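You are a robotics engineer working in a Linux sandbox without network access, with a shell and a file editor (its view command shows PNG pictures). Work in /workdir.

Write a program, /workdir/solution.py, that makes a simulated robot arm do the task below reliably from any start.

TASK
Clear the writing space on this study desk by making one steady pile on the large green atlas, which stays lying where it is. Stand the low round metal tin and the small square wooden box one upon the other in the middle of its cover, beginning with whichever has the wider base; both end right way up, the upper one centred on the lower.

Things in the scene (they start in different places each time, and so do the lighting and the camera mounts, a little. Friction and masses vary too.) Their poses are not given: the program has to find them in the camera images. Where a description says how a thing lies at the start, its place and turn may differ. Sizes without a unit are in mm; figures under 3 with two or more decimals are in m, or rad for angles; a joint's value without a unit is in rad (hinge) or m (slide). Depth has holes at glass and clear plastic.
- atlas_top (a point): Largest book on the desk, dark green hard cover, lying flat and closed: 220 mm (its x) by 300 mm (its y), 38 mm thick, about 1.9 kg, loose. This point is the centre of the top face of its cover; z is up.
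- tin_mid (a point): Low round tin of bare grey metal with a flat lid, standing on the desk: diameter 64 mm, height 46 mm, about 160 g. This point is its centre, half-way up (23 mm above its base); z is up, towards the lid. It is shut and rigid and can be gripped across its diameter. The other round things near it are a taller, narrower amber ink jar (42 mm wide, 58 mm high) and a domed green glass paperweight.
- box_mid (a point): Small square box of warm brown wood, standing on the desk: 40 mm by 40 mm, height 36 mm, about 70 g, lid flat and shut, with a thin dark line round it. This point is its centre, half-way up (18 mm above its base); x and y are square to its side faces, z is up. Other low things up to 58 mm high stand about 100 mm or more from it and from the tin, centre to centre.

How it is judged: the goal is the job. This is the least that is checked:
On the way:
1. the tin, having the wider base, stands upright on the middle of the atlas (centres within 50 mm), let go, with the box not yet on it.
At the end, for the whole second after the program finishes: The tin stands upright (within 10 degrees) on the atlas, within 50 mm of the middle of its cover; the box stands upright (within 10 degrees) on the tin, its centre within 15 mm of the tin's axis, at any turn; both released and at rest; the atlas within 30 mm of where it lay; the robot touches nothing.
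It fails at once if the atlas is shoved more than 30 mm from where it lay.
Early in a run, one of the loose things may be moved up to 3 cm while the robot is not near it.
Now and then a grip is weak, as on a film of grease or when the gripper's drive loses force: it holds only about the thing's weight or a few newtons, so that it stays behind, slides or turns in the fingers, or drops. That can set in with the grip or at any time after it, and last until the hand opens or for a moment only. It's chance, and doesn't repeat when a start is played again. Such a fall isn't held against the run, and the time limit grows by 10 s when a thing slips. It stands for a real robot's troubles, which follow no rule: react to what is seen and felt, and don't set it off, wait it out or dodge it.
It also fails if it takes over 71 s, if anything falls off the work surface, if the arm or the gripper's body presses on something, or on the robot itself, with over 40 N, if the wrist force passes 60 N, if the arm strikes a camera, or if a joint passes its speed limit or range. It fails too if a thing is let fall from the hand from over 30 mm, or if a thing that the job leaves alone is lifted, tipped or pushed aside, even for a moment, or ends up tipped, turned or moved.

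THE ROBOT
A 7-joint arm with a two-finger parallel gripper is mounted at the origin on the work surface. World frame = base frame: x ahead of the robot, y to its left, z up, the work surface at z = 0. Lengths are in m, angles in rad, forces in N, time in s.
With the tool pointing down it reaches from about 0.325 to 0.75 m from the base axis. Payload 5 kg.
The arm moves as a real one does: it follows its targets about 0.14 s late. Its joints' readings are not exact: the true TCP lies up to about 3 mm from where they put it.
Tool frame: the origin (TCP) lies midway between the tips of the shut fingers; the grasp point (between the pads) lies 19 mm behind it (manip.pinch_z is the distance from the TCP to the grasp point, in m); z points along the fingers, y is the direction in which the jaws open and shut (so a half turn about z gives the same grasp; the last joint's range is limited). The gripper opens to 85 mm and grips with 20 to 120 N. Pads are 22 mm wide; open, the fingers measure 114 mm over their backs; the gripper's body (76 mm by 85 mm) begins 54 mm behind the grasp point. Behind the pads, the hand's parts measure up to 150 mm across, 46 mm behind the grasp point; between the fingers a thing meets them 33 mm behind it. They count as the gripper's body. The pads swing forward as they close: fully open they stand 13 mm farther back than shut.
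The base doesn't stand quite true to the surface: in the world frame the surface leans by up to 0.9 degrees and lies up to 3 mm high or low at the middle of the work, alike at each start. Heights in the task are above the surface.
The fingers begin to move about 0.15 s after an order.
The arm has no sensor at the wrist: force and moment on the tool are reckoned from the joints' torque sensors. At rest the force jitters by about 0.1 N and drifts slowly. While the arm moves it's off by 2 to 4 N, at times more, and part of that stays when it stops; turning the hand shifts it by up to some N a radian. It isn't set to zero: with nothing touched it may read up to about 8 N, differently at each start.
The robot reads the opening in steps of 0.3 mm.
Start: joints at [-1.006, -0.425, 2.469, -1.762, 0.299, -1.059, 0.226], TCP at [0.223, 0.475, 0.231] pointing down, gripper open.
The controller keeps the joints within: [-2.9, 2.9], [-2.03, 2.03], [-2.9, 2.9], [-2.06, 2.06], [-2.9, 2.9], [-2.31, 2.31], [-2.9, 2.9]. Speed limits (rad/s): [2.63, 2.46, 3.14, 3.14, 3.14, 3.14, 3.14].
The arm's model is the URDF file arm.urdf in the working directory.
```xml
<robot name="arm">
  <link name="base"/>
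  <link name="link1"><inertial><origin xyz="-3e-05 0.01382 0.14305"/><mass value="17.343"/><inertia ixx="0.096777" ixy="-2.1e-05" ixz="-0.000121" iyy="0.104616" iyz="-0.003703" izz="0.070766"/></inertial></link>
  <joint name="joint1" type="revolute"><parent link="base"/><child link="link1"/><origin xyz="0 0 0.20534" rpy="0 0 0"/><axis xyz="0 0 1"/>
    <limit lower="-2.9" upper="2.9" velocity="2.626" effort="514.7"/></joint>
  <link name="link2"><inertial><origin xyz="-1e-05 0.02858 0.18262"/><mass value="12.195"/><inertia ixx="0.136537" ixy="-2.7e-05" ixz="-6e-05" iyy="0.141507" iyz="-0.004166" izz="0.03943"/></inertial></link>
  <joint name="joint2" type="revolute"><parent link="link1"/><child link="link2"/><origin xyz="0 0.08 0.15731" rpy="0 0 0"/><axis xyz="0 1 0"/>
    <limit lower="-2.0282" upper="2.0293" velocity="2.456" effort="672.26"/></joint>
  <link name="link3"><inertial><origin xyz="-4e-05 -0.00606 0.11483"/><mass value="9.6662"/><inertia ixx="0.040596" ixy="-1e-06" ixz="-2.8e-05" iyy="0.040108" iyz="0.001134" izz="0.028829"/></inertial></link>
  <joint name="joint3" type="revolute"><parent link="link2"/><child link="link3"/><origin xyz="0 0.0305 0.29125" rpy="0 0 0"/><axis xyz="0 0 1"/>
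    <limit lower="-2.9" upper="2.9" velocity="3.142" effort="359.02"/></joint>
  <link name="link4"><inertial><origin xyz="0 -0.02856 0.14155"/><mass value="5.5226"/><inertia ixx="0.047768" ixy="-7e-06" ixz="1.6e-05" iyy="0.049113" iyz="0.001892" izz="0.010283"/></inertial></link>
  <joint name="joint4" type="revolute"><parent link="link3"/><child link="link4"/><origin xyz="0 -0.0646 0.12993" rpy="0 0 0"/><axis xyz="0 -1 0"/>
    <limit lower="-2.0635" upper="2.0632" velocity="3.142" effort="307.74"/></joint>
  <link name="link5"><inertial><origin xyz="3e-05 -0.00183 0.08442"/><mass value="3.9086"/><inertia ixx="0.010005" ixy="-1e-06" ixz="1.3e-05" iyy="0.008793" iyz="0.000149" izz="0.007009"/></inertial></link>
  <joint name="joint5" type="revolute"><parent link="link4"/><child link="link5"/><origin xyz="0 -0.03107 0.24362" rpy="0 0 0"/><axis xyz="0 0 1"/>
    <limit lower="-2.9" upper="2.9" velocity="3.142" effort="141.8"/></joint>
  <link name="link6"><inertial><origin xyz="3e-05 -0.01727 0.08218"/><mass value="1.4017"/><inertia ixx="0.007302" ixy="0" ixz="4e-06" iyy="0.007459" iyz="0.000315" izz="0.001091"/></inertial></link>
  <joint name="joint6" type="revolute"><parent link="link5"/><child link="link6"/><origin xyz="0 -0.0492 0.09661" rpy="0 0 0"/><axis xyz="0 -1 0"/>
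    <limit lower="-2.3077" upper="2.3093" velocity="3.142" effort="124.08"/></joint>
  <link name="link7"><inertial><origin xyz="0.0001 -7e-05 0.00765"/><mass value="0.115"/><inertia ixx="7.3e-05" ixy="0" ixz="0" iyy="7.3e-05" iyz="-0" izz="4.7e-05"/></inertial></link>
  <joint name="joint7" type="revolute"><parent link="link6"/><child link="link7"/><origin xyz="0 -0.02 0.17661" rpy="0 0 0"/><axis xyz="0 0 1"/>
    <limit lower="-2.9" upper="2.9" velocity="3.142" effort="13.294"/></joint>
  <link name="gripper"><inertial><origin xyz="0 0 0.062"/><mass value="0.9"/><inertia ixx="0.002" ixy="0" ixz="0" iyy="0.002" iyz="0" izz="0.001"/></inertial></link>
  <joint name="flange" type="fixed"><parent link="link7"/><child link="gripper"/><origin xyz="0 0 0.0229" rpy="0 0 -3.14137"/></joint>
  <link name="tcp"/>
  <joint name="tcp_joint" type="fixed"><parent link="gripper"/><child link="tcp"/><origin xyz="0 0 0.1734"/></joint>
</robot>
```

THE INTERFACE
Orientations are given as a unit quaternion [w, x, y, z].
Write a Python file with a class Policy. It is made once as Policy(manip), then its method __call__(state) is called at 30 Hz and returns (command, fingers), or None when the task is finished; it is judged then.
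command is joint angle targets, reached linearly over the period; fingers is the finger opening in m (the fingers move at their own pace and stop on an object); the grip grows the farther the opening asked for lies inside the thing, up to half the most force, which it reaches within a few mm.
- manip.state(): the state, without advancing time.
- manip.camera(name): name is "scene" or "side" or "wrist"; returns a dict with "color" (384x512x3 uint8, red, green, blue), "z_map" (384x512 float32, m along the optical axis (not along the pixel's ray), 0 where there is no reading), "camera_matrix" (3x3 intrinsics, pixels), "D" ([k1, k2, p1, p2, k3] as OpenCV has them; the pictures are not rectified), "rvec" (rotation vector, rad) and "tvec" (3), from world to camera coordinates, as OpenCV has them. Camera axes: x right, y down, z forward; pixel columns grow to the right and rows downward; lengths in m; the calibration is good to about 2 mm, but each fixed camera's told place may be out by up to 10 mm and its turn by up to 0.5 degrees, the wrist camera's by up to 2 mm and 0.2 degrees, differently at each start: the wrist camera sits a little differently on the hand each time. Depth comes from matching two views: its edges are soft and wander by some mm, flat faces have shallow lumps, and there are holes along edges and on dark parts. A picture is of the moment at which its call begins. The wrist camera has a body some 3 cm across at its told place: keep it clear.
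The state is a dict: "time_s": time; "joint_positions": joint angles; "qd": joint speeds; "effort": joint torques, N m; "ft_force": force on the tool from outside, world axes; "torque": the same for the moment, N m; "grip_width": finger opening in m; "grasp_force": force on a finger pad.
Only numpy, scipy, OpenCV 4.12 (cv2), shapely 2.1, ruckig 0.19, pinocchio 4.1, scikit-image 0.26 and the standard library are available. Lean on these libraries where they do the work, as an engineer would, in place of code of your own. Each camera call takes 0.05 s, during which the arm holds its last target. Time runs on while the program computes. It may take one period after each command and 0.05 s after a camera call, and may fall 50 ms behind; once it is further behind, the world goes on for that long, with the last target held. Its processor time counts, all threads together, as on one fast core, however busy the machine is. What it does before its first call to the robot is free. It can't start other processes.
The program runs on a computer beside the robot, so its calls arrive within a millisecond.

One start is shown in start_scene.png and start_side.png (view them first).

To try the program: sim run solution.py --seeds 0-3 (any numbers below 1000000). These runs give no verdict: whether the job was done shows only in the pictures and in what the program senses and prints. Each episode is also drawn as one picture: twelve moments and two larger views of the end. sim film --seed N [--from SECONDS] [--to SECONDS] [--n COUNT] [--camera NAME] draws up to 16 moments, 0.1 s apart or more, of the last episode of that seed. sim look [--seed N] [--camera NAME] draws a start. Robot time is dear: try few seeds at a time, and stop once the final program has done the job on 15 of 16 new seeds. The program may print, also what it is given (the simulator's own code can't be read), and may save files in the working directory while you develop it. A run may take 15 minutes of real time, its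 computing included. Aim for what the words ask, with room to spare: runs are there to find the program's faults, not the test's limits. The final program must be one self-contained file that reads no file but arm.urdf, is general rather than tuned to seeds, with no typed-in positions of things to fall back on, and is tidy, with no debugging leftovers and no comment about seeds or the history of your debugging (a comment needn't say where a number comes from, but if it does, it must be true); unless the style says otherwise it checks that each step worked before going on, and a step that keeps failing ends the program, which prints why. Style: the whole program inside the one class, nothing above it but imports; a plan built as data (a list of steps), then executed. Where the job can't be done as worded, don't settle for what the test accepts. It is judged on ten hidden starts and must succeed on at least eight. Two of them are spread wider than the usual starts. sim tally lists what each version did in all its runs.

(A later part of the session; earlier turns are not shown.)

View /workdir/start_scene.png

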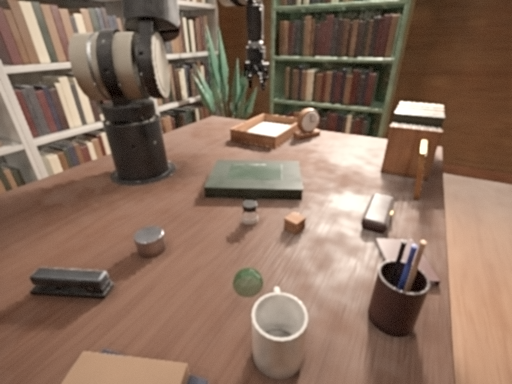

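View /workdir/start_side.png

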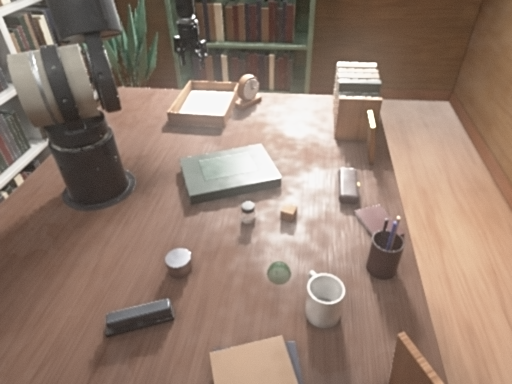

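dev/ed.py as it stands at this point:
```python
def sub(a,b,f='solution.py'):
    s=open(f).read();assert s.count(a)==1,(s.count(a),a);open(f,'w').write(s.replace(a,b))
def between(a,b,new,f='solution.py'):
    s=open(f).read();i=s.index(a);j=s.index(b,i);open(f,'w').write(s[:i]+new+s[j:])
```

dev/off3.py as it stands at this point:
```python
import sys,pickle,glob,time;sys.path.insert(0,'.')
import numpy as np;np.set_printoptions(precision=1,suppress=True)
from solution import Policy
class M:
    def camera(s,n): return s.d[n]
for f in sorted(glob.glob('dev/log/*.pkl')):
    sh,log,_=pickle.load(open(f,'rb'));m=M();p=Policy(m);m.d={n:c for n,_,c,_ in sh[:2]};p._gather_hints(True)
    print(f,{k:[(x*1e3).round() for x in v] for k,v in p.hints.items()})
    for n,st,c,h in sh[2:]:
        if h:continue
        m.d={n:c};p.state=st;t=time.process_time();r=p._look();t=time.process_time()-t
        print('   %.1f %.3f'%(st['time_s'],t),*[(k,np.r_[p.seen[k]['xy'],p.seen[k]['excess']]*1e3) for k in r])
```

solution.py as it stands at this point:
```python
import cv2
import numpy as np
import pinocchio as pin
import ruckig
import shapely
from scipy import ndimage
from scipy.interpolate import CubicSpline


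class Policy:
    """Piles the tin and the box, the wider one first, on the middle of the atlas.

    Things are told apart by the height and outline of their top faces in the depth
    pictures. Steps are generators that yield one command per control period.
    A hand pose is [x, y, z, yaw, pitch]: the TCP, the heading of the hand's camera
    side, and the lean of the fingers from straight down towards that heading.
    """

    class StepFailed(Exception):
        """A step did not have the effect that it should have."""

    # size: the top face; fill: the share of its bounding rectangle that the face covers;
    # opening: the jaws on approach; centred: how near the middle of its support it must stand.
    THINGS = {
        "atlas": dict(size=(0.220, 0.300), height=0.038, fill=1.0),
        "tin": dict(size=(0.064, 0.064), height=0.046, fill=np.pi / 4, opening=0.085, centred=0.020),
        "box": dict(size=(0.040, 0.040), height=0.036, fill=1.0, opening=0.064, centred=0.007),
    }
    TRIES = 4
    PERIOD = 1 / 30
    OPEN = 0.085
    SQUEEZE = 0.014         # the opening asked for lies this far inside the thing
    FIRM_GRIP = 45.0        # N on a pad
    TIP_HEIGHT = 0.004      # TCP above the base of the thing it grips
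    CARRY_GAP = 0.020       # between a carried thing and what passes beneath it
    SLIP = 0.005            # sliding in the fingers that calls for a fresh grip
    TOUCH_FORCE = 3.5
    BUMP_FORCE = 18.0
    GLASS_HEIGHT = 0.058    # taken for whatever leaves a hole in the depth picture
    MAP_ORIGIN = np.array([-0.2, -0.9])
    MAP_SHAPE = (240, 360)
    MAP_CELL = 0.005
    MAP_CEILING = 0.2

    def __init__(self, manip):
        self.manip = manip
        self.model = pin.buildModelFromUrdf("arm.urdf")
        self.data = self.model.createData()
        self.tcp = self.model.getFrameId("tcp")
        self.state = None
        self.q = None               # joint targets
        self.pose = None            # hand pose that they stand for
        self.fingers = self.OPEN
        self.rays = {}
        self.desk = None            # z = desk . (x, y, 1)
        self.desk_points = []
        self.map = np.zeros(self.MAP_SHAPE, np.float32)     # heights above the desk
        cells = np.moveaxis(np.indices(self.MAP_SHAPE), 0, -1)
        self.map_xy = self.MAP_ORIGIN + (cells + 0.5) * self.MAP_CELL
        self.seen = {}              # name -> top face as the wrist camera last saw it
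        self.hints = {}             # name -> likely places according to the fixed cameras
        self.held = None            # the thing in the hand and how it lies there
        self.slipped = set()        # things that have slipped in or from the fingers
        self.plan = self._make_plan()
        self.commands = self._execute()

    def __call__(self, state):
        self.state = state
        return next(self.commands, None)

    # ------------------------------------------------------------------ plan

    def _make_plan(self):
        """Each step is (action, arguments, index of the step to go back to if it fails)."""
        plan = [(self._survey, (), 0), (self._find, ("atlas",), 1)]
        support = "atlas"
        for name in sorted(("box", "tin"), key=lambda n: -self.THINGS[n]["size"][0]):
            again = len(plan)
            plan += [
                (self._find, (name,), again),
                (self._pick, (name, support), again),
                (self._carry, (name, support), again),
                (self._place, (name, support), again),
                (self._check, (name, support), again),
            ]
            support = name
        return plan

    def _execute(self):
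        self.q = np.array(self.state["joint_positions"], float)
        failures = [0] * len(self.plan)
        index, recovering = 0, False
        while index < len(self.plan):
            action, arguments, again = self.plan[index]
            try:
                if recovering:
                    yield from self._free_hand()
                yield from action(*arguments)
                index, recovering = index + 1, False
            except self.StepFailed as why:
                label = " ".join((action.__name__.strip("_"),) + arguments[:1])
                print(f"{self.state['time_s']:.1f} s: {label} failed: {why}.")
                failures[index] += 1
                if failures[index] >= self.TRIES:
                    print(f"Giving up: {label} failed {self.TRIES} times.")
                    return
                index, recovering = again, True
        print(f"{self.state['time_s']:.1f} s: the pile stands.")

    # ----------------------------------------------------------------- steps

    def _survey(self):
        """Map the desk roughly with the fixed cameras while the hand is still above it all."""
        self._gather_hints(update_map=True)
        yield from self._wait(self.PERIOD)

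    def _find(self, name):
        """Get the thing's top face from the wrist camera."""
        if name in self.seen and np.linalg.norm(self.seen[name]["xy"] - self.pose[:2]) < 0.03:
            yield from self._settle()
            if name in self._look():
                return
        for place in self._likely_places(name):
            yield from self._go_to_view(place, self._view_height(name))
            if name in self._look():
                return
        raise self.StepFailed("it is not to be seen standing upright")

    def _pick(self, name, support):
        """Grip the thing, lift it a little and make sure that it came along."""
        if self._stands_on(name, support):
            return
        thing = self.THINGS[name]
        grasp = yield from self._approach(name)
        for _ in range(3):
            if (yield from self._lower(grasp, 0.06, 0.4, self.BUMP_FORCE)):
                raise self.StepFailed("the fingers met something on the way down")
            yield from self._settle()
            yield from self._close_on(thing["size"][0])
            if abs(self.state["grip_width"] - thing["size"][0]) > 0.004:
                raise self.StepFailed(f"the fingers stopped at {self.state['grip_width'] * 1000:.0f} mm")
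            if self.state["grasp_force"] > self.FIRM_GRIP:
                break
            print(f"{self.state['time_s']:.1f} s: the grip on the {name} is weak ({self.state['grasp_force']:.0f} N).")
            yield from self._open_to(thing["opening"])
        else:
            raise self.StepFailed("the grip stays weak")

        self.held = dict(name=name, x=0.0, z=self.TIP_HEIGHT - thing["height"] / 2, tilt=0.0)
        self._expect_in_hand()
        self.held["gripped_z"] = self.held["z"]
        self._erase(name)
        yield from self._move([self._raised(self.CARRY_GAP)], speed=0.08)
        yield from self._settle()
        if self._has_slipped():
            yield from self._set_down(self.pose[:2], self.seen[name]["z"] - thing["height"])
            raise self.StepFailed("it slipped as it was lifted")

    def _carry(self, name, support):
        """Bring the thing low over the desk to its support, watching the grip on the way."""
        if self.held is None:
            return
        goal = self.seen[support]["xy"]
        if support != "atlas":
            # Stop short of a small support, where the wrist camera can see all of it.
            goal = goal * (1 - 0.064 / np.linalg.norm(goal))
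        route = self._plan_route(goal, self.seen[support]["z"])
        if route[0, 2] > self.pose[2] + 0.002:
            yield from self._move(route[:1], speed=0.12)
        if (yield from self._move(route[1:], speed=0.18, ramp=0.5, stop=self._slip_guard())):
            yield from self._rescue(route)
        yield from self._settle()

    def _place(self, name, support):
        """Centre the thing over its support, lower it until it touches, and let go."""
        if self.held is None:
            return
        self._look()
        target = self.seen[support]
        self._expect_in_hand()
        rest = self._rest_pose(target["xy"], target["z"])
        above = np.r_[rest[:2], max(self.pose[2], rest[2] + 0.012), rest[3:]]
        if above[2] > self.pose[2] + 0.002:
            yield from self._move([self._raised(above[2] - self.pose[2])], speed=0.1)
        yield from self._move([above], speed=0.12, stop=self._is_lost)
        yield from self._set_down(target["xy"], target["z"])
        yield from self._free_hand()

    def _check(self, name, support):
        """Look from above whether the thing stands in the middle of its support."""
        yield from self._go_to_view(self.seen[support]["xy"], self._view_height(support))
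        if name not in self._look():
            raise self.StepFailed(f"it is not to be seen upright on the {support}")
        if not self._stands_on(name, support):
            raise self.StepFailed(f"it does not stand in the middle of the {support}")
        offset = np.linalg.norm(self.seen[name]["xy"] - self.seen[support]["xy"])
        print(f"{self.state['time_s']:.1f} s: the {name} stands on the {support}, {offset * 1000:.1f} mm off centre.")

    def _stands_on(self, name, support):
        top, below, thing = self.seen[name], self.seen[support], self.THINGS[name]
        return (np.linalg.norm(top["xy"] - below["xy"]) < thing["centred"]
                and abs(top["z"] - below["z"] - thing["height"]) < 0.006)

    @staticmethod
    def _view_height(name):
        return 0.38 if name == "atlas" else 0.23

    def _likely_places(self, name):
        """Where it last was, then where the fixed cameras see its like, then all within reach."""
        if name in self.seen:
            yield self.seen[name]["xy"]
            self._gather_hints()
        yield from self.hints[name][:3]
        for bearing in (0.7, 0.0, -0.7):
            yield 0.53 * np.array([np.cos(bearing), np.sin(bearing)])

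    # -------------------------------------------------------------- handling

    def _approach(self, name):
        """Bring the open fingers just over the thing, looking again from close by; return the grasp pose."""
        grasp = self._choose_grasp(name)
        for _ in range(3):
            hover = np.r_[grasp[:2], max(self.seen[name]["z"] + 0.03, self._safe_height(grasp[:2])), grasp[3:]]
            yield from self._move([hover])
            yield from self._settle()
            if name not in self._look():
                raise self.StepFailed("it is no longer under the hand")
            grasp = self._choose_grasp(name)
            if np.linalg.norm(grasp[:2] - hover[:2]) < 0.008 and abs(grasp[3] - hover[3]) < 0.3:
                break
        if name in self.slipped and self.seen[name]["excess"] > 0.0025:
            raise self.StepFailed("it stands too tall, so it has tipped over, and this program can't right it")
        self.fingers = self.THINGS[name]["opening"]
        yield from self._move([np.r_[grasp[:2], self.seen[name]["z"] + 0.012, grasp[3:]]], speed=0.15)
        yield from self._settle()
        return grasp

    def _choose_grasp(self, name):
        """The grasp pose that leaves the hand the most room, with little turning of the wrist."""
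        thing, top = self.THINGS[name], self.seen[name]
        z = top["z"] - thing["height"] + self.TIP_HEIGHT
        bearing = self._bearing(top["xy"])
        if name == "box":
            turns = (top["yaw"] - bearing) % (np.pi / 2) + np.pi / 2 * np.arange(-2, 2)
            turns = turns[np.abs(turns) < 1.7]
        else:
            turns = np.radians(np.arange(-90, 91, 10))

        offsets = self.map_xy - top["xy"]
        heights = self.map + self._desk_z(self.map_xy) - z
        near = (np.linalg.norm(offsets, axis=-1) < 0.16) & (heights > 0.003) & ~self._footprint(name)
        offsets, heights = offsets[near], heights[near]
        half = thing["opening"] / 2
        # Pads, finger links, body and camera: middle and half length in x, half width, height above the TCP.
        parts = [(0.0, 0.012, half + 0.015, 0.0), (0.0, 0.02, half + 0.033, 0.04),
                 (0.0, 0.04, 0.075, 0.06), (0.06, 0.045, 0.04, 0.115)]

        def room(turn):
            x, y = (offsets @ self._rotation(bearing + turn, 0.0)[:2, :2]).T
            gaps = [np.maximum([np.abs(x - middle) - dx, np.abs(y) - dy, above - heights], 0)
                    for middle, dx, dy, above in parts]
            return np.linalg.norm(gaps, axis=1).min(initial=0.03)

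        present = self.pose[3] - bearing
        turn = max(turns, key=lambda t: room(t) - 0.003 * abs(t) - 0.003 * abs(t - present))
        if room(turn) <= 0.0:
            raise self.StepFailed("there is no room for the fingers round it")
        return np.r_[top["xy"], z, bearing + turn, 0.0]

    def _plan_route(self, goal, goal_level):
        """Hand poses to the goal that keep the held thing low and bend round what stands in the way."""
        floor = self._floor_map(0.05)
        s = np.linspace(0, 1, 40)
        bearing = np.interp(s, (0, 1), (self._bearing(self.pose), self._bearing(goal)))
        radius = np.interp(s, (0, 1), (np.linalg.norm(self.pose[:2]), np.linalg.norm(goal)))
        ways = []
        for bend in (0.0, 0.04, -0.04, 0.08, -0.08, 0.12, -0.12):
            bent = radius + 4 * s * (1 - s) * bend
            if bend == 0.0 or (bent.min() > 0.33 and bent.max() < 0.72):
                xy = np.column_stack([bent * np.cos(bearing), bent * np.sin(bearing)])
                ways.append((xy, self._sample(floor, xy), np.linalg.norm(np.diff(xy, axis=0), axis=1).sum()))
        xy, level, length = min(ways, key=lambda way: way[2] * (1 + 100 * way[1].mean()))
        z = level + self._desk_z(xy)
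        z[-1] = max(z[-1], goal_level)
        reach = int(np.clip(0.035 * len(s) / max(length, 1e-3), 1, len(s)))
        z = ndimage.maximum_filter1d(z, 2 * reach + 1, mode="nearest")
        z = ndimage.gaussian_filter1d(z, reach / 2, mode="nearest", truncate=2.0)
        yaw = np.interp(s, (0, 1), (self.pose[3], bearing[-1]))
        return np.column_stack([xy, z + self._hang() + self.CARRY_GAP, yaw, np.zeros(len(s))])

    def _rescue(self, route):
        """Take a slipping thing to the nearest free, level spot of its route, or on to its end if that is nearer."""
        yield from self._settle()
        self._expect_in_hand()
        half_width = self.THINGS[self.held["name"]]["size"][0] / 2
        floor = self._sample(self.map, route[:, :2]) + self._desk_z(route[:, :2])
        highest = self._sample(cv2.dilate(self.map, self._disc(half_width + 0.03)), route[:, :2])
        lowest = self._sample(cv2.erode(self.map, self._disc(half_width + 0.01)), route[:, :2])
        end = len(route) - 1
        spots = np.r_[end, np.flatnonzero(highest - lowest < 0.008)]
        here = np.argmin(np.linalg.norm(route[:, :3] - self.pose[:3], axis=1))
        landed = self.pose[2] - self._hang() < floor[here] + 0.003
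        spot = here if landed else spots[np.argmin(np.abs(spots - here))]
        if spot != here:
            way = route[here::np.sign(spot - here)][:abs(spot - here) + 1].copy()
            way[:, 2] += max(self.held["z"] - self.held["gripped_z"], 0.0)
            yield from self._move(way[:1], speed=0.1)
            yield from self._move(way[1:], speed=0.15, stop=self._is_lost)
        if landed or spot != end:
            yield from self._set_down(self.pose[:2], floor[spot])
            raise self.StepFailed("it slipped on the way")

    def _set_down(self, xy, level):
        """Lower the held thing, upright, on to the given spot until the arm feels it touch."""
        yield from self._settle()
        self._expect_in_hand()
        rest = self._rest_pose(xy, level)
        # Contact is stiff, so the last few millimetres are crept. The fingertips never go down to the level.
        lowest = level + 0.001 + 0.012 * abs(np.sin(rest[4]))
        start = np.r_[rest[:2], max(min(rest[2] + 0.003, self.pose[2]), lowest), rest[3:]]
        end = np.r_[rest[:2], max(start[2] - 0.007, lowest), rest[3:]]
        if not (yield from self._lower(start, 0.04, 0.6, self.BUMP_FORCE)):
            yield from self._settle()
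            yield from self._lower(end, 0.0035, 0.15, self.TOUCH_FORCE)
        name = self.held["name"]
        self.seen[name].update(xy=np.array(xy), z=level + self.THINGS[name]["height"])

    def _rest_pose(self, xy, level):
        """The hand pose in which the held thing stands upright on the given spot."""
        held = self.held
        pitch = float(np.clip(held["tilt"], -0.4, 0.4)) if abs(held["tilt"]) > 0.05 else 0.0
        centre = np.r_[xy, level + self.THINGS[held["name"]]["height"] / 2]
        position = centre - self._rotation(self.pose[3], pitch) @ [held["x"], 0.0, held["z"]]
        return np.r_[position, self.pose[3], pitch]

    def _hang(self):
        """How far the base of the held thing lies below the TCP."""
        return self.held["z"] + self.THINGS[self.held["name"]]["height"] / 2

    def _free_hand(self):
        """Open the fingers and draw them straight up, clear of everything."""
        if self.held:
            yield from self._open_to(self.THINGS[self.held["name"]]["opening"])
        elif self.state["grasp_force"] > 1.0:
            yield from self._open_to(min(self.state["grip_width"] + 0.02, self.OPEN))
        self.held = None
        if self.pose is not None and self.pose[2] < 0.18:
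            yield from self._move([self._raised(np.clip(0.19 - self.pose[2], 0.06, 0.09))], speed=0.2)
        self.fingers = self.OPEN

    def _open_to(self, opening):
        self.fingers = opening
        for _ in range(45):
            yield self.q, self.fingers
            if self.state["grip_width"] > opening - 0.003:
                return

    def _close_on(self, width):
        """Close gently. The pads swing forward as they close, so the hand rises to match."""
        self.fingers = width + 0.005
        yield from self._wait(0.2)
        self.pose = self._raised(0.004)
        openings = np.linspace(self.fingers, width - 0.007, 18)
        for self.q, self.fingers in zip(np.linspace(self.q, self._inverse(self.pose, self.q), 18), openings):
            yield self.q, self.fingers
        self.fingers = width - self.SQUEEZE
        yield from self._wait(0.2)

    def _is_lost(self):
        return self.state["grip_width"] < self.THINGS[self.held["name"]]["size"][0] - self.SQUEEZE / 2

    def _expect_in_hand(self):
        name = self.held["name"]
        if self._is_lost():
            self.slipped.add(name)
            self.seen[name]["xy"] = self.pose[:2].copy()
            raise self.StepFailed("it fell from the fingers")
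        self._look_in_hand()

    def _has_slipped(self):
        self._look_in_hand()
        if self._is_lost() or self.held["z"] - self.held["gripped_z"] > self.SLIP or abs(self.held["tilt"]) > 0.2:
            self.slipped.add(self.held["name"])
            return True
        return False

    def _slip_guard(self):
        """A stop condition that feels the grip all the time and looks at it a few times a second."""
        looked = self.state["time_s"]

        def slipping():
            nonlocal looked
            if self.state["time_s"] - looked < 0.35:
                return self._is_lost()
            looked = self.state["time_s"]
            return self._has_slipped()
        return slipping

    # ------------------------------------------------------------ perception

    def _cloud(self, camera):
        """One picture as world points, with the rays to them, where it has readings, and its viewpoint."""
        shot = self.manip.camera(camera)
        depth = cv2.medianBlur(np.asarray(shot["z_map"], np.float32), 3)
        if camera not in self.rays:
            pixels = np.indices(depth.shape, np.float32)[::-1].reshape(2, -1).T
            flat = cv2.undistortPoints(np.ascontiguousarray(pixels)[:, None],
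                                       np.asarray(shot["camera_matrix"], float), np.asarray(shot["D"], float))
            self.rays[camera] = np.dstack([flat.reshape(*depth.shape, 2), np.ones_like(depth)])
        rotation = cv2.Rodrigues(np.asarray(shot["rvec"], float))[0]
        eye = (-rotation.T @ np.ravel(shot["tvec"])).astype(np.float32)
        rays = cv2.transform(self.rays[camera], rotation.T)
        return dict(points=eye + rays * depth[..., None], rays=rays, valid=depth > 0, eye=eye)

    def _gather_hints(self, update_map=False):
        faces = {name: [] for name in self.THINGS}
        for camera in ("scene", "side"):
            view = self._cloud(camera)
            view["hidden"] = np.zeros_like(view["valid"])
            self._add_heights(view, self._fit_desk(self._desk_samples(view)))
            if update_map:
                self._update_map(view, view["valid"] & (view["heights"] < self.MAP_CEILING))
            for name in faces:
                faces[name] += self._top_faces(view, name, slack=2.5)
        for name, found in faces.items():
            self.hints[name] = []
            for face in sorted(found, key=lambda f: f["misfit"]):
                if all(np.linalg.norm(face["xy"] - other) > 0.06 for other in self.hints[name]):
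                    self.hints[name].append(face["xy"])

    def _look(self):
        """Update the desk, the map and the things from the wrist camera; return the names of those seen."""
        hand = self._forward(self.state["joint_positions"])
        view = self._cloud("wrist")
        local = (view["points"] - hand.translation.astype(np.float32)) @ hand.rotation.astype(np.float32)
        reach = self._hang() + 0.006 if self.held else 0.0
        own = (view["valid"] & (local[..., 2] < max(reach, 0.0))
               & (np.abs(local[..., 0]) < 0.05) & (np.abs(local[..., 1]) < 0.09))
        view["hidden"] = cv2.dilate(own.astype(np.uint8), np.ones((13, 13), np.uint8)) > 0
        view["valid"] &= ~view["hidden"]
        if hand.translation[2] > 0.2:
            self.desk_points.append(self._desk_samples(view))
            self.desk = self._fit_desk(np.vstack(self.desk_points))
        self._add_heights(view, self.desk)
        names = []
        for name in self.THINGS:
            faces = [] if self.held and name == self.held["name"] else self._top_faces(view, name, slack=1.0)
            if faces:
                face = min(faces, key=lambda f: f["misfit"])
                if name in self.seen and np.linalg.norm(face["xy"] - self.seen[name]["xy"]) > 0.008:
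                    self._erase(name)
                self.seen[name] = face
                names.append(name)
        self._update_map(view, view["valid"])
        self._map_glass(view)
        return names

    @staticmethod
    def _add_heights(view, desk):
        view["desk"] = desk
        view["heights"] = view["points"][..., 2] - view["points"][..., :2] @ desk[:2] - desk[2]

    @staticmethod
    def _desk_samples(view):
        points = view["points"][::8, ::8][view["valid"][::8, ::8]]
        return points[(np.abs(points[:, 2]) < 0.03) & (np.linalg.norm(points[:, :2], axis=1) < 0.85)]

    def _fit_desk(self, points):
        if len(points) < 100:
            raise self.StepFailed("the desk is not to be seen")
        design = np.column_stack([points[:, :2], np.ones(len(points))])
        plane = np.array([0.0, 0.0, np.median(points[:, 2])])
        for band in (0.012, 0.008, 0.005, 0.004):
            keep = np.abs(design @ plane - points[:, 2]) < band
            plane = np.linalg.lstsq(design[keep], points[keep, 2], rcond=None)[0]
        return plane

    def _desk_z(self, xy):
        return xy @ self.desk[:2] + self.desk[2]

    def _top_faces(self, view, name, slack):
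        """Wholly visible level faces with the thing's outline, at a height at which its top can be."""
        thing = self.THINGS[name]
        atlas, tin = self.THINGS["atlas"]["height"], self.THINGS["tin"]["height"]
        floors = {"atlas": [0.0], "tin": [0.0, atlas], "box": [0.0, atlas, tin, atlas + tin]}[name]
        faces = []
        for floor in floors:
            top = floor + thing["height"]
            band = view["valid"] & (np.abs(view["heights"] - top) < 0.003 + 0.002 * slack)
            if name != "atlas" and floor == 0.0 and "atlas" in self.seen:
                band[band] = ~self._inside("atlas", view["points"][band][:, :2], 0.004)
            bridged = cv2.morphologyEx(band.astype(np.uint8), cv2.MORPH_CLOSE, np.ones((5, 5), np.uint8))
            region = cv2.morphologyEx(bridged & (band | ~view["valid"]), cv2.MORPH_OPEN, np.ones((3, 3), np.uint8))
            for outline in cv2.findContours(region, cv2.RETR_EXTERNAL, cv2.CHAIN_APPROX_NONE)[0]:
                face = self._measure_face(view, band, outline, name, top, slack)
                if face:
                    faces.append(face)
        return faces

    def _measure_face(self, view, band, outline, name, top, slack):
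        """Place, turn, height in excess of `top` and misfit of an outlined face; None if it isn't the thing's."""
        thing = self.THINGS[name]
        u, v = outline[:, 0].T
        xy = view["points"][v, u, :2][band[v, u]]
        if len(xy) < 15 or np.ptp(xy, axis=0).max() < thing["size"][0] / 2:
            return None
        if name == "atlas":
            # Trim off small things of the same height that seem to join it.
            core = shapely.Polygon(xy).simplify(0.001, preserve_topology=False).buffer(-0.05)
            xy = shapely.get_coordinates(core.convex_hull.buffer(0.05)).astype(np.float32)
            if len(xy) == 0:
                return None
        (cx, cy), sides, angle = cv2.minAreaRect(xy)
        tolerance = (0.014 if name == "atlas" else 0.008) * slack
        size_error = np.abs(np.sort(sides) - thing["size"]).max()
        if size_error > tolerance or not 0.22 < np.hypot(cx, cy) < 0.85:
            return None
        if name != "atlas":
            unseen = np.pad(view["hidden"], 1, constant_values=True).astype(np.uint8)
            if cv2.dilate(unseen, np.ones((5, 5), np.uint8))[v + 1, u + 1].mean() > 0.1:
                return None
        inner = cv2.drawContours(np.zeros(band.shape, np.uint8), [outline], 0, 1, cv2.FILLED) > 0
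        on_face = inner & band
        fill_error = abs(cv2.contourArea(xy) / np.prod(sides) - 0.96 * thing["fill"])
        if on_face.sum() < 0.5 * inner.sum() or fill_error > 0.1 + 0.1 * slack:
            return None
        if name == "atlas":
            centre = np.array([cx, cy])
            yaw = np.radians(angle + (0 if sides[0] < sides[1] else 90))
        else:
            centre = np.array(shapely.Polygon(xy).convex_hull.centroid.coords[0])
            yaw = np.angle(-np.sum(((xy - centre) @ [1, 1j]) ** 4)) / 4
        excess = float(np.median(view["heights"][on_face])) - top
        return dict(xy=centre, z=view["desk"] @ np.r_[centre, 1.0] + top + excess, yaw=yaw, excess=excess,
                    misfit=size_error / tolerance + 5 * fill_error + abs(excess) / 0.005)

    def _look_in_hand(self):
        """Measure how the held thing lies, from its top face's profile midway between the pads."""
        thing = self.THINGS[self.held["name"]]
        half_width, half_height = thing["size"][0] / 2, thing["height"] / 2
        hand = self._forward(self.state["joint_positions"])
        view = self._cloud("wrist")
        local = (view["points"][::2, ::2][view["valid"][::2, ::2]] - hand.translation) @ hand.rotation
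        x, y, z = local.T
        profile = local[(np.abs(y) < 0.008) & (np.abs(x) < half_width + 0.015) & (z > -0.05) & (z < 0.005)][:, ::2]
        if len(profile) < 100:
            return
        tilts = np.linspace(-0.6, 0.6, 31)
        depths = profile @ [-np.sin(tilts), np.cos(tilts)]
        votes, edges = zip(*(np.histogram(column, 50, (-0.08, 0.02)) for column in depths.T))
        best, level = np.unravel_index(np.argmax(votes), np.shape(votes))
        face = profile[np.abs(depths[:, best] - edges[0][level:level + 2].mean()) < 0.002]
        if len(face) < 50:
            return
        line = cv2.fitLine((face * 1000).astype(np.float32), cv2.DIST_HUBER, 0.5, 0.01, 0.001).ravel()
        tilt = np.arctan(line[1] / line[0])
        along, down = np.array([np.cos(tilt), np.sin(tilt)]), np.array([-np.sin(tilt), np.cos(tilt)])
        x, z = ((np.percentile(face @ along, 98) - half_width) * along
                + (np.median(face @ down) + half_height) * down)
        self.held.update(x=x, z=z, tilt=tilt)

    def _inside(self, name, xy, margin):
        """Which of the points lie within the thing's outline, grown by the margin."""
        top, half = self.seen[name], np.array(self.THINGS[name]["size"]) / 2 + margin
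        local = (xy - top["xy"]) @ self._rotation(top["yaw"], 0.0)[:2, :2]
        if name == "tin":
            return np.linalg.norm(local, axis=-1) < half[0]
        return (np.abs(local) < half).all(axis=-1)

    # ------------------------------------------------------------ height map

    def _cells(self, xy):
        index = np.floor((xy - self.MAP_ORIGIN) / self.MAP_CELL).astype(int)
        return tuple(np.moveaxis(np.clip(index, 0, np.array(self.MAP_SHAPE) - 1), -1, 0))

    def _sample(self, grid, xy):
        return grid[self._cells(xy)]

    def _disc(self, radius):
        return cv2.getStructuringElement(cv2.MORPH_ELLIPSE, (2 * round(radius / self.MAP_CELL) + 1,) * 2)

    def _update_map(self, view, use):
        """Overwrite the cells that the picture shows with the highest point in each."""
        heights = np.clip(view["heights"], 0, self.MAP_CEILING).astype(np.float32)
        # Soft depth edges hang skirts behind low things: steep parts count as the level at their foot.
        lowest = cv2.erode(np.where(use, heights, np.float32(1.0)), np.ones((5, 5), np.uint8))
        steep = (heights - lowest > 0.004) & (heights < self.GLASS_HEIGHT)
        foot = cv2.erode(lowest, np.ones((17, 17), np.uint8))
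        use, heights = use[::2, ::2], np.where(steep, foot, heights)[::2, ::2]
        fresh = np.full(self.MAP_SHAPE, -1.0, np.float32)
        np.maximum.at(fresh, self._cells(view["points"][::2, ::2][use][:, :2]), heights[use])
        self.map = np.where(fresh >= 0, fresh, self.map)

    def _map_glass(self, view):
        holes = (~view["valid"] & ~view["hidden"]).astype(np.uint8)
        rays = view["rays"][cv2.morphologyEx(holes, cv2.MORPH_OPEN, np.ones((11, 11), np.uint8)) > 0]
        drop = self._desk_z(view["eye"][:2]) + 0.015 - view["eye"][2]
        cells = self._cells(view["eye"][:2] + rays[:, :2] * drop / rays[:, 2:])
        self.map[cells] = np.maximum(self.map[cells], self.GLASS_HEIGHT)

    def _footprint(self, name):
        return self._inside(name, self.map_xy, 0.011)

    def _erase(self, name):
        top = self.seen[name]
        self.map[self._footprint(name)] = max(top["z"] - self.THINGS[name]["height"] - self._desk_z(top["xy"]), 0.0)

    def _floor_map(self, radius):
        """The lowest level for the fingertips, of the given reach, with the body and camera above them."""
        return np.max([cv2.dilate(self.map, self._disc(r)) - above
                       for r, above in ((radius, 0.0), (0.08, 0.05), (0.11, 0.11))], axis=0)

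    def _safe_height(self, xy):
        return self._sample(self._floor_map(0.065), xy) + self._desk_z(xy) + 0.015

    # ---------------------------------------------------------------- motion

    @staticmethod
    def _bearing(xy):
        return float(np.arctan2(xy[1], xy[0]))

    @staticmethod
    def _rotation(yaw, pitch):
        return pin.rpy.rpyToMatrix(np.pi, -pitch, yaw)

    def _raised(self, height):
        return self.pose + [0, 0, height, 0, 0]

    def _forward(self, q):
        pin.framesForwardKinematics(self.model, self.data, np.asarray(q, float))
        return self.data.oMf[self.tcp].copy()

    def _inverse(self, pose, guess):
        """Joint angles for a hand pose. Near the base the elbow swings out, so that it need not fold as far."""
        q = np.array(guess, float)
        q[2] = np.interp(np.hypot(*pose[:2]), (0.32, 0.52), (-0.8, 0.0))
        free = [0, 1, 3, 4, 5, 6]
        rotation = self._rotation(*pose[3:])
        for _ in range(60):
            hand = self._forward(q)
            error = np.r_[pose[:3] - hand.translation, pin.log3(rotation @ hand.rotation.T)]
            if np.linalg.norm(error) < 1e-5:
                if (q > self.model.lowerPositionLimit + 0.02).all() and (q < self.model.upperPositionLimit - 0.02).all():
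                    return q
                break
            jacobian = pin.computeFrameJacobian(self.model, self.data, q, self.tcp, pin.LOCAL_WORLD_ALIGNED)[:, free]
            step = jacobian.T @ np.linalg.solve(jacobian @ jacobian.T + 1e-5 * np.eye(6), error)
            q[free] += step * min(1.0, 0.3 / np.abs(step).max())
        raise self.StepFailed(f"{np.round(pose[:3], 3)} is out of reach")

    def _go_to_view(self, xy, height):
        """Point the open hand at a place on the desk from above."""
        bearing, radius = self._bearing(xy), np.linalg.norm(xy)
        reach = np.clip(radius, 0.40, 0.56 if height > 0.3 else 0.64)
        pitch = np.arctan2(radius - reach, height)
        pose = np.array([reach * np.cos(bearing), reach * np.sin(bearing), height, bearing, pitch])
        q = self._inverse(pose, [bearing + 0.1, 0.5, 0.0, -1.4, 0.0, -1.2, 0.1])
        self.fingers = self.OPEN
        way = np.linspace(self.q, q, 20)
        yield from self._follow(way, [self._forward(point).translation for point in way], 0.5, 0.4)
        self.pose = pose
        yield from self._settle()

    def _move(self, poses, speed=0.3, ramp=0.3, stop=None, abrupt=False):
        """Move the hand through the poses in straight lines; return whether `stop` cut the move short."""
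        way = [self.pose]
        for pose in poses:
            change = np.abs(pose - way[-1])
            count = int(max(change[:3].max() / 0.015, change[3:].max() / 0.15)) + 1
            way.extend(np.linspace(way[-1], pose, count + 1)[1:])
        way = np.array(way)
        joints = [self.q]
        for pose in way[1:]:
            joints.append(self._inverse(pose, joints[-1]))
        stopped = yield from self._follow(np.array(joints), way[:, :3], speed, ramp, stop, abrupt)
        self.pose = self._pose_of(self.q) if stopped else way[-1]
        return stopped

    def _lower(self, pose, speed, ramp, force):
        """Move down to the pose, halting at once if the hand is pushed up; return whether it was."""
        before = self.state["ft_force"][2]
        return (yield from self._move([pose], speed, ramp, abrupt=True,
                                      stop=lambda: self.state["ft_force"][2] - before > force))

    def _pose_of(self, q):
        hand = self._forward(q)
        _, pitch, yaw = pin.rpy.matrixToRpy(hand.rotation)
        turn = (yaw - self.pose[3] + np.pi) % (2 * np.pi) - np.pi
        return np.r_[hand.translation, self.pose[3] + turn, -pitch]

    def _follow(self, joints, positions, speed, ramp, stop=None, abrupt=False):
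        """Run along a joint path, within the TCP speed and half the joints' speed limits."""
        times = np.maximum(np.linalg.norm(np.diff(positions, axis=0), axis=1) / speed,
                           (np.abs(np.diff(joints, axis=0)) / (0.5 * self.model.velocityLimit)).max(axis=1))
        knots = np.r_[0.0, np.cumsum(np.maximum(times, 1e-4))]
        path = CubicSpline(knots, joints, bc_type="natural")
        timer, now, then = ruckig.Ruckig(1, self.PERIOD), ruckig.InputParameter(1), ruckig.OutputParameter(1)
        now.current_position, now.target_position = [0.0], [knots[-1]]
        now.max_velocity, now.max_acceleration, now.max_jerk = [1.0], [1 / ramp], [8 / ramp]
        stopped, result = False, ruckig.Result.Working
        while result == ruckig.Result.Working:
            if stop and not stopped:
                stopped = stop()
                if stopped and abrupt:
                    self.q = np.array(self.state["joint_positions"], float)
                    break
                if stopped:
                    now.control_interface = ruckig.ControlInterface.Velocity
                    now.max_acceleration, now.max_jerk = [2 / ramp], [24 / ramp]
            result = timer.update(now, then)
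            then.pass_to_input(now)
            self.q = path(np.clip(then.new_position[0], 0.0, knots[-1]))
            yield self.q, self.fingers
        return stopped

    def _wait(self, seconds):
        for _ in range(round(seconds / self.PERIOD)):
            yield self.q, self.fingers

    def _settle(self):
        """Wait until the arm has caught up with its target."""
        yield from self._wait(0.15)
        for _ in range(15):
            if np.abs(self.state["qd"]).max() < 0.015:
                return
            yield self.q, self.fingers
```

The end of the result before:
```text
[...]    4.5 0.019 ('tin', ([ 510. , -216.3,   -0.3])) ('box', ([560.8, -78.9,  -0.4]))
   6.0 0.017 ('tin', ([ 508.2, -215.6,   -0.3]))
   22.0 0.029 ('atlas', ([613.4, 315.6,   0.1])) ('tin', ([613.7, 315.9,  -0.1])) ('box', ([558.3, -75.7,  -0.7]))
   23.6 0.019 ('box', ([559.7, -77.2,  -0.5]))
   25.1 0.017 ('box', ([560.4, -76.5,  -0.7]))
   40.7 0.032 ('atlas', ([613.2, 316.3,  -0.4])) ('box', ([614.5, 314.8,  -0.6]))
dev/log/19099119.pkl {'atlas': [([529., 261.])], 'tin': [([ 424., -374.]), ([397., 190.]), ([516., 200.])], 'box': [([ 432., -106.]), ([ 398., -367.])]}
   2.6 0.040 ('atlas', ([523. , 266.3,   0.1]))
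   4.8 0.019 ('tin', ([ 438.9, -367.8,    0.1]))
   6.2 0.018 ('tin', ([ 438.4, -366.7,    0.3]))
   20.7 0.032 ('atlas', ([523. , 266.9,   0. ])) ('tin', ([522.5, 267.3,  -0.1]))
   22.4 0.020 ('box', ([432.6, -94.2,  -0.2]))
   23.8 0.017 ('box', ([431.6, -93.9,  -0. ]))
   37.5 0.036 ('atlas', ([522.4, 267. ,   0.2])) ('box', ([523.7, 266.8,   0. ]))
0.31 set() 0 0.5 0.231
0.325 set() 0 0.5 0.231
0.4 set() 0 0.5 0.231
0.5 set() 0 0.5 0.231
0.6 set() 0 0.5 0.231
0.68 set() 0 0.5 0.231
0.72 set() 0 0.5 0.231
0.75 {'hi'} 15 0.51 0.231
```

```bash
cd /workdir; cat > /tmp/e.py <<'E'
import sys;sys.path.insert(0,'dev');from ed import *
sub("CARRY_GAP = 0.020       # between","CARRY_GAP = 0.016       # least room between")
sub('''        z = level + self._desk_z(xy)
        z[-1] = max(z[-1], goal_level)
''','''        level[-1] = max(level[-1], goal_level - self._desk_z(goal))
        # Over the desk and the atlas, a thing that slides out must land clear of the fingers, not be dragged along.
        clear = np.minimum(level, self.THINGS["atlas"]["height"]) + self.THINGS[self.held["name"]]["height"] - 0.006
        z = np.maximum(level + self.CARRY_GAP, clear) + self._desk_z(xy)
''')
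sub('z + self._hang() + self.CARRY_GAP, yaw','z + self._hang(), yaw')
sub('''        looked = self.state["time_s"]

        def''','''        looked = -np.inf

        def''')
sub('''z=level + self.THINGS[name]["height"])
''','''z=level + self.THINGS[name]["height"])
        yield from self._open_to(self.THINGS[name]["opening"])
        self.held = None
''')
sub('until the arm feels it touch."""','until the arm feels it touch, and let go."""')
sub('''        """Open the fingers and draw them straight up, clear of everything."""
        if self.held:
            yield from self._open_to(self.THINGS[self.held["name"]]["opening"])
        elif self.state["grasp_force"] > 1.0:
''','''        """Stand down whatever is still held, open the fingers and draw them straight up."""
        if self.held and not self._is_lost():
            under = cv2.dilate(self.map, self._disc(self.THINGS[self.held["name"]]["size"][0] / 2))
            yield from self._set_down(self.pose[:2], self._sample(under, self.pose[:2]) + self._desk_z(self.pose[:2]))
        elif self.held:
            yield from self._open_to(self.THINGS[self.held["name"]]["opening"])
        elif self.state["grasp_force"] > 1.0:
''')
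sub('''        if name in self.slipped and self.seen[name]["excess"] > 0.0025:
            raise self.StepFailed("it stands too tall, so it has tipped over, and this program can't right it")
''','''        self._expect_upright(name)
''')
sub('''        if not self._stands_on(name, support):
            raise''','''        self._expect_upright(name)
        if not self._stands_on(name, support):
            raise''')
sub('''    def _stands_on(''','''    def _expect_upright(self, name):
        """On its side, either thing is taller than when upright."""
        if name in self.slipped and self.seen[name]["excess"] > 0.0025:
            raise self.StepFailed("it has tipped over, and this program can't right it")

    def _stands_on(''')
sub('''        excess = float(np.median(view["heights"][on_face])) - top
        return dict(xy=centre, z=view["desk"] @ np.r_[centre, 1.0] + top + excess, yaw=yaw, excess=excess,
''','''        height = float(np.median(view["heights"][on_face]))
        # The desk or the atlas round it shows how far this picture's heights are out.
        nearby = np.linalg.norm(view["points"][::4, ::4, :2] - centre, axis=-1) < 0.08
        around = view["heights"][::4, ::4][view["valid"][::4, ::4] & nearby]
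        around = np.r_[around, around - self.THINGS["atlas"]["height"]]
        around = around[np.abs(around) < 0.006]
        excess = height - top - (np.median(around) if name != "atlas" and len(around) else 0.0)
        return dict(xy=centre, z=view["desk"] @ np.r_[centre, 1.0] + height, yaw=yaw, excess=excess,
''')
E
python3 /tmp/e.py; python3 dev/off3.py | grep -o "'box', array(\[[^]]*" | awk '{printf "%s ",$NF}'; echo
cat > dev/fault.py <<'E'

Logged = Policy
class Policy(Logged):
    """Test only: loosen the fingers at set moments to mimic a failing grip."""
    def __init__(s, m):
        Logged.__init__(s, m); s.faults = dict(FAULTS); s.due = None
    def _carry(s, name, sup):
        if (name, 'carry') in s.faults: d, s.dur = s.faults.pop((name, 'carry')); s.due = s.state['time_s'] + d; s.w = s.THINGS[name]['size'][0]
        yield from Logged._carry(s, name, sup)
    def _place(s, name, sup):
        if (name, 'place') in s.faults: d, s.dur = s.faults.pop((name, 'place')); s.due = s.state['time_s'] + d; s.w = s.THINGS[name]['size'][0]
        yield from Logged._place(s, name, sup)
    def _close_on(s, w):
        yield from Logged._close_on(s, w)
        k = ('tin' if w > .05 else 'box', 'lift')
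        if k in s.faults: d, s.dur = s.faults.pop(k); s.due = s.state['time_s'] + d; s.w = w
    def __call__(s, st):
        r = Logged.__call__(s, st)
        if r and s.due and st['time_s'] >= s.due and s.dur > 0:
            s.dur -= 1; s.note('FAULT'); return r[0], max(r[1], s.w + .0006)
        return r
E
mk(){ (cat solution.py dev/wrap.py; echo "FAULTS=$1"; cat dev/fault.py) > dev/run.py; }
mkdir -p dev/old; mv dev/log/* dev/old/
mk "{('tin','carry'):(1.3,2),('box','lift'):(0.,25)}"; sim run dev/run.py --seeds 10 | grep -v drawn
mk "{('tin','lift'):(0.3,3),('box','carry'):(1.3,3)}"; sim run dev/run.py --seeds 11 | grep -v drawn
tail -n 100 dev/log/live* | cut -c1-150
```

```text
-0.6 -0.6 -0.5 -0.4 -0.6 -0.5 -0.9 -0.2 -0.2 -0.3 -0.5 -0.3 -0.3 -0.8 -0.3 -0.2 -0.8 -0.3 -0.4 -0.3 -0.9 -0.3 -0.5 -0.3 -0. -0.3 -0.1 -0. 0. -0. -0.3 -0.1 -0.3 -0.2 -0.2 -0.4 -0.2 -0.1 -0.4 
seed 10: stopped at 59.85 s: the program stopped with an error, or used up its computing time (59.85 s)
  peaks (forces smoothed over 0.04 s; joint_speed as a share of its limit): {'wrist_N': 22.63, 'joint_speed': 0.53}
  printed:
    Traceback (most recent call last):
      File "/workdir/dev/run.py", line 794, in __call__
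        r = Logged.__call__(s, st)
      File "/workdir/dev/run.py", line 774, in __call__
        pickle.dump((s.shots, s.log, s.map), open(f'dev/log/{k}.pkl', 'wb'))
        ~~~~~~~~~~~^^^^^^^^^^^^^^^^^^^^^^^^^^^^^^^^^^^^^^^^^^^^^^^^^^^^^^^^^
    OSError: [Errno 27] File too large
    15.6 s: carry tin failed: it slipped on the way.
    33.2 s: the tin stands on the atlas, 3.3 mm off centre.
    41.5 s: pick box failed: it slipped as it was lifted.
    59.8 s: the box stands on the tin, 1.9 mm off centre.
    59.8 s: the pile stands.
    log 19377005
1 run
seed 11: stopped at 57.85 s: the program stopped with an error, or used up its computing time (57.85 s)
  peaks (forces smoothed over 0.04 s; joint_speed as a share of its limit): {'wrist_N': 16.04, 'joint_speed': 0.5}
  printed:
    Traceback (most recent call last):
      File "/workdir/dev/run.py", line 794, in __call__
        r = Logged.__call__(s, st)
      File "/workdir/dev/run.py", line 774, in __call__
        pickle.dump((s.shots, s.log, s.map), open(f'dev/log/{k}.pkl', 'wb'))
        ~~~~~~~~~~~^^^^^^^^^^^^^^^^^^^^^^^^^^^^^^^^^^^^^^^^^^^^^^^^^^^^^^^^^
    OSError: [Errno 27] File too large
    13.0 s: pick tin failed: it slipped as it was lifted.
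    31.8 s: the tin stands on the atlas, 2.8 mm off centre.
    41.2 s: carry box failed: it fell from the fingers.
    57.8 s: the box stands on the tin, 1.7 mm off centre.
    57.8 s: the pile stands.
    log 19423549
1 run
==> dev/log/live19377005.txt <==
2.57 look {'atlas': [624.6, 265.4, 39.5, 0.2]}
4.25 look {'tin': [465.9, -148.2, 43.7, -0.2], 'box': [490.6, -310.4, 32.1, -0.1]}
5.73 look {'tin': [466.2, -148.1, 44.2, 0.1]}
7.88 lower [ 0.4662 -0.1481  0.0022 -1.3547  0.    ] 0.06 False z 0.0022
9.02 hand x 0.1 z -17.2 tilt 0.010 w 62.9 F 67
10.03 hand x 0.1 z -17.2 tilt 0.010 w 62.9 F 67
10.75 hand x -0.0 z -17.2 tilt 0.010 w 62.9 F 67
11.13 hand x 0.0 z -17.2 tilt 0.008 w 62.9 F 67
11.35 FAULT
11.38 FAULT
11.52 hand x -0.3 z -17.6 tilt 0.009 w 64.0 F 6
11.90 hand x -0.3 z -1.4 tilt 0.008 w 62.1 F 69
12.55 hand x -0.2 z -1.4 tilt 0.011 w 62.1 F 69
12.73 hand x -0.3 z -1.4 tilt 0.009 w 62.1 F 69
14.12 lower [ 4.539e-01  5.000e-04  2.380e-02 -5.894e-01  0.000e+00] 0.04 False z 0.0238
15.22 lower [ 4.539e-01  5.000e-04  1.680e-02 -5.894e-01  0.000e+00] 0.0035 True z 0.0214
16.72 look {'tin': [454.7, 0.4, 45.2, 0.0]}
17.70 look {'tin': [454.1, 0.5, 45.3, 0.1]}
18.68 look {'tin': [453.7, -0.1, 45.3, 0.1]}
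21.07 lower [ 4.537e-01 -1.000e-04  3.300e-03 -2.000e-04  0.000e+00] 0.06 False z 0.0033
22.20 hand x -0.5 z -17.1 tilt 0.000 w 62.9 F 67
23.22 hand x -0.6 z -17.1 tilt 0.002 w 62.9 F 67
23.93 hand x -1.0 z -17.1 tilt 0.000 w 62.9 F 67
24.28 hand x -0.6 z -17.1 tilt 0.000 w 62.9 F 67
24.67 hand x -0.7 z -17.1 tilt 0.001 w 62.9 F 67
25.02 hand x -0.8 z -17.1 tilt 0.000 w 62.9 F 67
25.37 hand x -0.5 z -17.1 tilt 0.000 w 62.9 F 67
25.75 hand x -0.5 z -17.1 tilt 0.002 w 62.9 F 67
26.10 hand x -0.7 z -17.1 tilt 0.002 w 62.9 F 67
26.48 hand x -0.5 z -17.1 tilt 0.001 w 62.9 F 67
26.83 hand x -0.7 z -17.1 tilt 0.000 w 62.9 F 67
27.25 look {}
27.25 hand x -0.8 z -17.5 tilt -0.001 w 62.9 F 67
27.75 hand x -0.5 z -17.1 tilt 0.001 w 62.9 F 67
29.47 lower [0.625  0.2656 0.0485 0.4018 0.    ] 0.04 False z 0.0485
30.57 lower [0.625  0.2656 0.0415 0.4018 0.    ] 0.0035 True z 0.0461
33.23 look {'atlas': [624.2, 264.9, 39.5, -0.1], 'tin': [625.6, 267.9, 85.7, -0.2]}
35.25 look {'box': [491.2, -309.9, 32.1, -0.4]}
36.60 look {'box': [489.4, -310.1, 32.9, -0.1]}
38.88 lower [ 0.4894 -0.3101  0.0009 -0.1792  0.    ] 0.06 False z 0.0009
40.02 hand x -0.3 z -12.5 tilt -0.001 w 39.3 F 60
40.02 FAULT
40.10 FAULT
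40.13 FAULT
40.17 FAULT
40.20 FAULT
40.23 FAULT
40.27 FAULT
40.30 FAULT
40.33 FAULT
40.37 FAULT
40.40 FAULT
40.43 FAULT
40.47 FAULT
40.50 FAULT
40.53 FAULT
40.57 FAULT
40.60 FAULT
40.63 FAULT
40.67 FAULT
40.70 FAULT
40.73 FAULT
40.77 FAULT
40.80 FAULT
40.83 hand x -1.5 z 7.2 tilt 0.002 w 40.6 F 0
40.83 FAULT
40.92 FAULT
41.02 hand x -0.2 z 5.3 tilt -0.003 w 40.6 F 0
41.13 lower [ 0.4896 -0.3102  0.0209 -0.1792  0.    ] 0.04 True z 0.0204
42.63 look {'box': [489.3, -309.6, 32.8, -0.2]}
43.62 look {'box': [488.8, -309.5, 32.9, -0.1]}
45.90 lower [ 0.4888 -0.3095  0.0009 -0.1804  0.    ] 0.06 False z 0.0009
47.03 hand x -0.4 z -12.4 tilt -0.000 w 39.3 F 60
47.85 hand x -0.5 z -12.4 tilt -0.001 w 39.3 F 60
48.83 hand x -0.3 z -12.4 tilt -0.000 w 39.3 F 60
49.18 hand x -0.4 z -12.4 tilt 0.001 w 39.3 F 60
49.57 hand x -0.4 z -12.4 tilt 0.000 w 39.3 F 60
49.92 hand x -0.2 z -12.4 tilt 0.001 w 39.3 F 60
50.27 hand x -0.3 z -12.4 tilt 0.003 w 39.3 F 60
50.62 hand x -0.4 z -12.4 tilt 0.001 w 39.3 F 60
50.97 hand x -0.3 z -12.4 tilt -0.000 w 39.3 F 60
51.35 hand x -0.3 z -12.4 tilt 0.002 w 39.3 F 60
51.70 hand x -0.4 z -12.4 tilt 0.004 w 39.3 F 60
52.08 hand x -0.3 z -12.4 tilt 0.000 w 39.3 F 60
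52.43 hand x -0.3 z -12.4 tilt 0.001 w 39.3 F 60
52.82 hand x -0.2 z -12.4 tilt 0.000 w 39.3 F 60
53.17 hand x -0.4 z -12.4 tilt 0.001 w 39.3 F 60
53.58 look {'tin': [625.0, 266.3, 86.0, -0.2]}
53.58 hand x -0.0 z -12.6 tilt 0.003 w 39.3 F 60
54.98 hand x -0.2 z -12.4 tilt 0.002 w 39.3 F 60
56.10 lower [0.6252 0.2664 0.0947 0.4045 0.    ] 0.04 False z 0.0947
57.40 lower [0.6252 0.2664 0.0877 0.4045 0.    ] 0.0035 True z 0.0917
59.80 look {'atlas': [623.8, 265.5, 39.6, -0.1], 'box': [625.3, 268.2, 121.7, -0.3]}

==> dev/log/live19423549.txt <==
2.60 look {'atlas': [487.3, 250.8, 41.3, -0.0], 'box': [556.6, -28.2, 36.9, -0.5]}
4.98 look {'tin': [350.6, -416.7, 43.7, -0.1]}
6.33 look {'tin': [350.7, -415.8, 43.3, -0.1]}
8.48 lower [ 0.3507 -0.4158  0.0013 -1.2192  0.    ] 0.06 False z 0.0013
9.62 hand x -0.9 z -16.7 tilt 0.007 w 62.9 F 67
9.93 FAULT
9.97 FAULT
10.00 FAULT
10.63 hand x -1.4 z -2.7 tilt 0.006 w 62.1 F 70
10.82 hand x -1.4 z -2.7 tilt 0.007 w 62.1 F 70
11.33 lower [ 0.3512 -0.4171  0.0207 -1.2192  0.    ] 0.04 False z 0.0207
12.67 lower [ 0.3512 -0.4171  0.0137 -1.2192  0.    ] 0.0035 True z 0.0176
14.17 look {'tin': [349.8, -417.1, 43.3, -0.2]}
15.15 look {'tin': [349.6, -417.0, 43.3, -0.1]}
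17.30 lower [ 0.3496 -0.417   0.0013 -1.2221  0.    ] 0.06 False z 0.0013
18.43 hand x -1.0 z -16.8 tilt 0.011 w 62.9 F 67
19.25 hand x -1.0 z -16.7 tilt 0.009 w 62.9 F 67
19.97 hand x -1.0 z -16.8 tilt 0.008 w 62.9 F 67
20.32 hand x -1.0 z -16.7 tilt 0.010 w 62.9 F 67
20.70 hand x -1.0 z -16.7 tilt 0.009 w 62.9 F 67
21.05 hand x -1.0 z -16.7 tilt 0.009 w 62.9 F 67
21.43 hand x -1.0 z -16.7 tilt 0.010 w 62.9 F 67
21.78 hand x -0.9 z -16.7 tilt 0.009 w 62.9 F 67
22.17 hand x -1.0 z -16.7 tilt 0.010 w 62.9 F 67
22.52 hand x -1.2 z -16.7 tilt 0.007 w 62.9 F 67
22.87 hand x -1.0 z -16.7 tilt 0.010 w 62.9 F 67
23.25 hand x -1.1 z -16.7 tilt 0.010 w 62.9 F 67
23.60 hand x -1.0 z -16.7 tilt 0.010 w 62.9 F 67
23.98 hand x -0.9 z -16.7 tilt 0.008 w 62.9 F 67
24.33 hand x -1.0 z -16.7 tilt 0.010 w 62.9 F 67
24.72 hand x -0.9 z -16.7 tilt 0.009 w 62.9 F 67
25.07 hand x -1.0 z -16.7 tilt 0.009 w 62.9 F 67
25.45 hand x -0.8 z -16.8 tilt 0.008 w 62.9 F 67
25.70 look {}
25.70 hand x -0.9 z -16.7 tilt 0.009 w 62.9 F 67
26.17 hand x -1.0 z -16.7 tilt 0.009 w 62.9 F 67
27.88 lower [0.4881 0.2512 0.0505 0.4753 0.    ] 0.04 False z 0.0505
29.25 lower [0.4881 0.2512 0.0435 0.4753 0.    ] 0.0035 True z 0.0472
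31.75 look {'atlas': [487.0, 251.5, 41.2, 0.0], 'tin': [488.1, 249.0, 87.0, -0.5], 'box': [556.4, -27.8, 36.9, -0.6]}
33.27 look {'box': [557.1, -28.9, 36.7, -0.3]}
34.65 look {'box': [557.0, -29.3, 36.5, -0.2]}
36.63 lower [ 0.557  -0.0293  0.0045  0.6709  0.    ] 0.06 False z 0.0045
37.77 hand x -0.4 z -11.9 tilt -0.013 w 39.3 F 60
38.78 hand x -0.2 z -12.0 tilt -0.012 w 39.3 F 60
39.40 hand x -0.2 z -12.0 tilt -0.006 w 39.3 F 60
39.75 hand x -0.3 z -11.9 tilt -0.009 w 39.3 F 60
40.10 hand x -0.2 z -12.0 tilt -0.005 w 39.3 F 60
40.10 FAULT
40.18 FAULT
40.22 FAULT
40.45 hand x -0.2 z -12.0 tilt -0.005 w 34.7 F 0
42.77 look {'tin': [489.1, 249.6, 86.7, -0.4], 'box': [516.1, 25.8, 37.1, -0.3]}
44.48 look {'box': [512.9, 27.5, 36.8, -0.2]}
46.47 lower [ 0.5129  0.0275  0.0048 -0.975   0.    ] 0.06 False z 0.0048
47.60 hand x 0.1 z -11.9 tilt 0.005 w 39.3 F 60
48.62 hand x -0.0 z -12.0 tilt 0.009 w 39.3 F 60
49.53 hand x 0.1 z -11.9 tilt 0.011 w 39.3 F 60
49.88 hand x 0.1 z -12.0 tilt 0.011 w 39.3 F 60
50.23 hand x 0.2 z -12.0 tilt 0.008 w 39.3 F 60
50.58 hand x 0.2 z -12.0 tilt 0.011 w 39.3 F 60
50.93 hand x -0.0 z -11.9 tilt 0.007 w 39.3 F 60
51.32 hand x -0.1 z -12.0 tilt 0.007 w 39.3 F 60
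51.67 hand x -0.0 z -11.9 tilt 0.006 w 39.3 F 60
51.92 look {'tin': [488.5, 249.8, 86.7, -0.4]}
51.92 hand x 0.2 z -12.0 tilt 0.007 w 39.3 F 60
53.28 hand x 0.1 z -11.9 tilt 0.011 w 39.3 F 60
54.40 lower [0.4884 0.2498 0.0958 0.4719 0.    ] 0.04 False z 0.0958
55.67 lower [0.4884 0.2498 0.0888 0.4719 0.    ] 0.0035 True z 0.0928
57.80 look {'atlas': [487.0, 251.3, 41.1, 0.0], 'box': [489.8, 248.7, 122.7, -0.7]}
```

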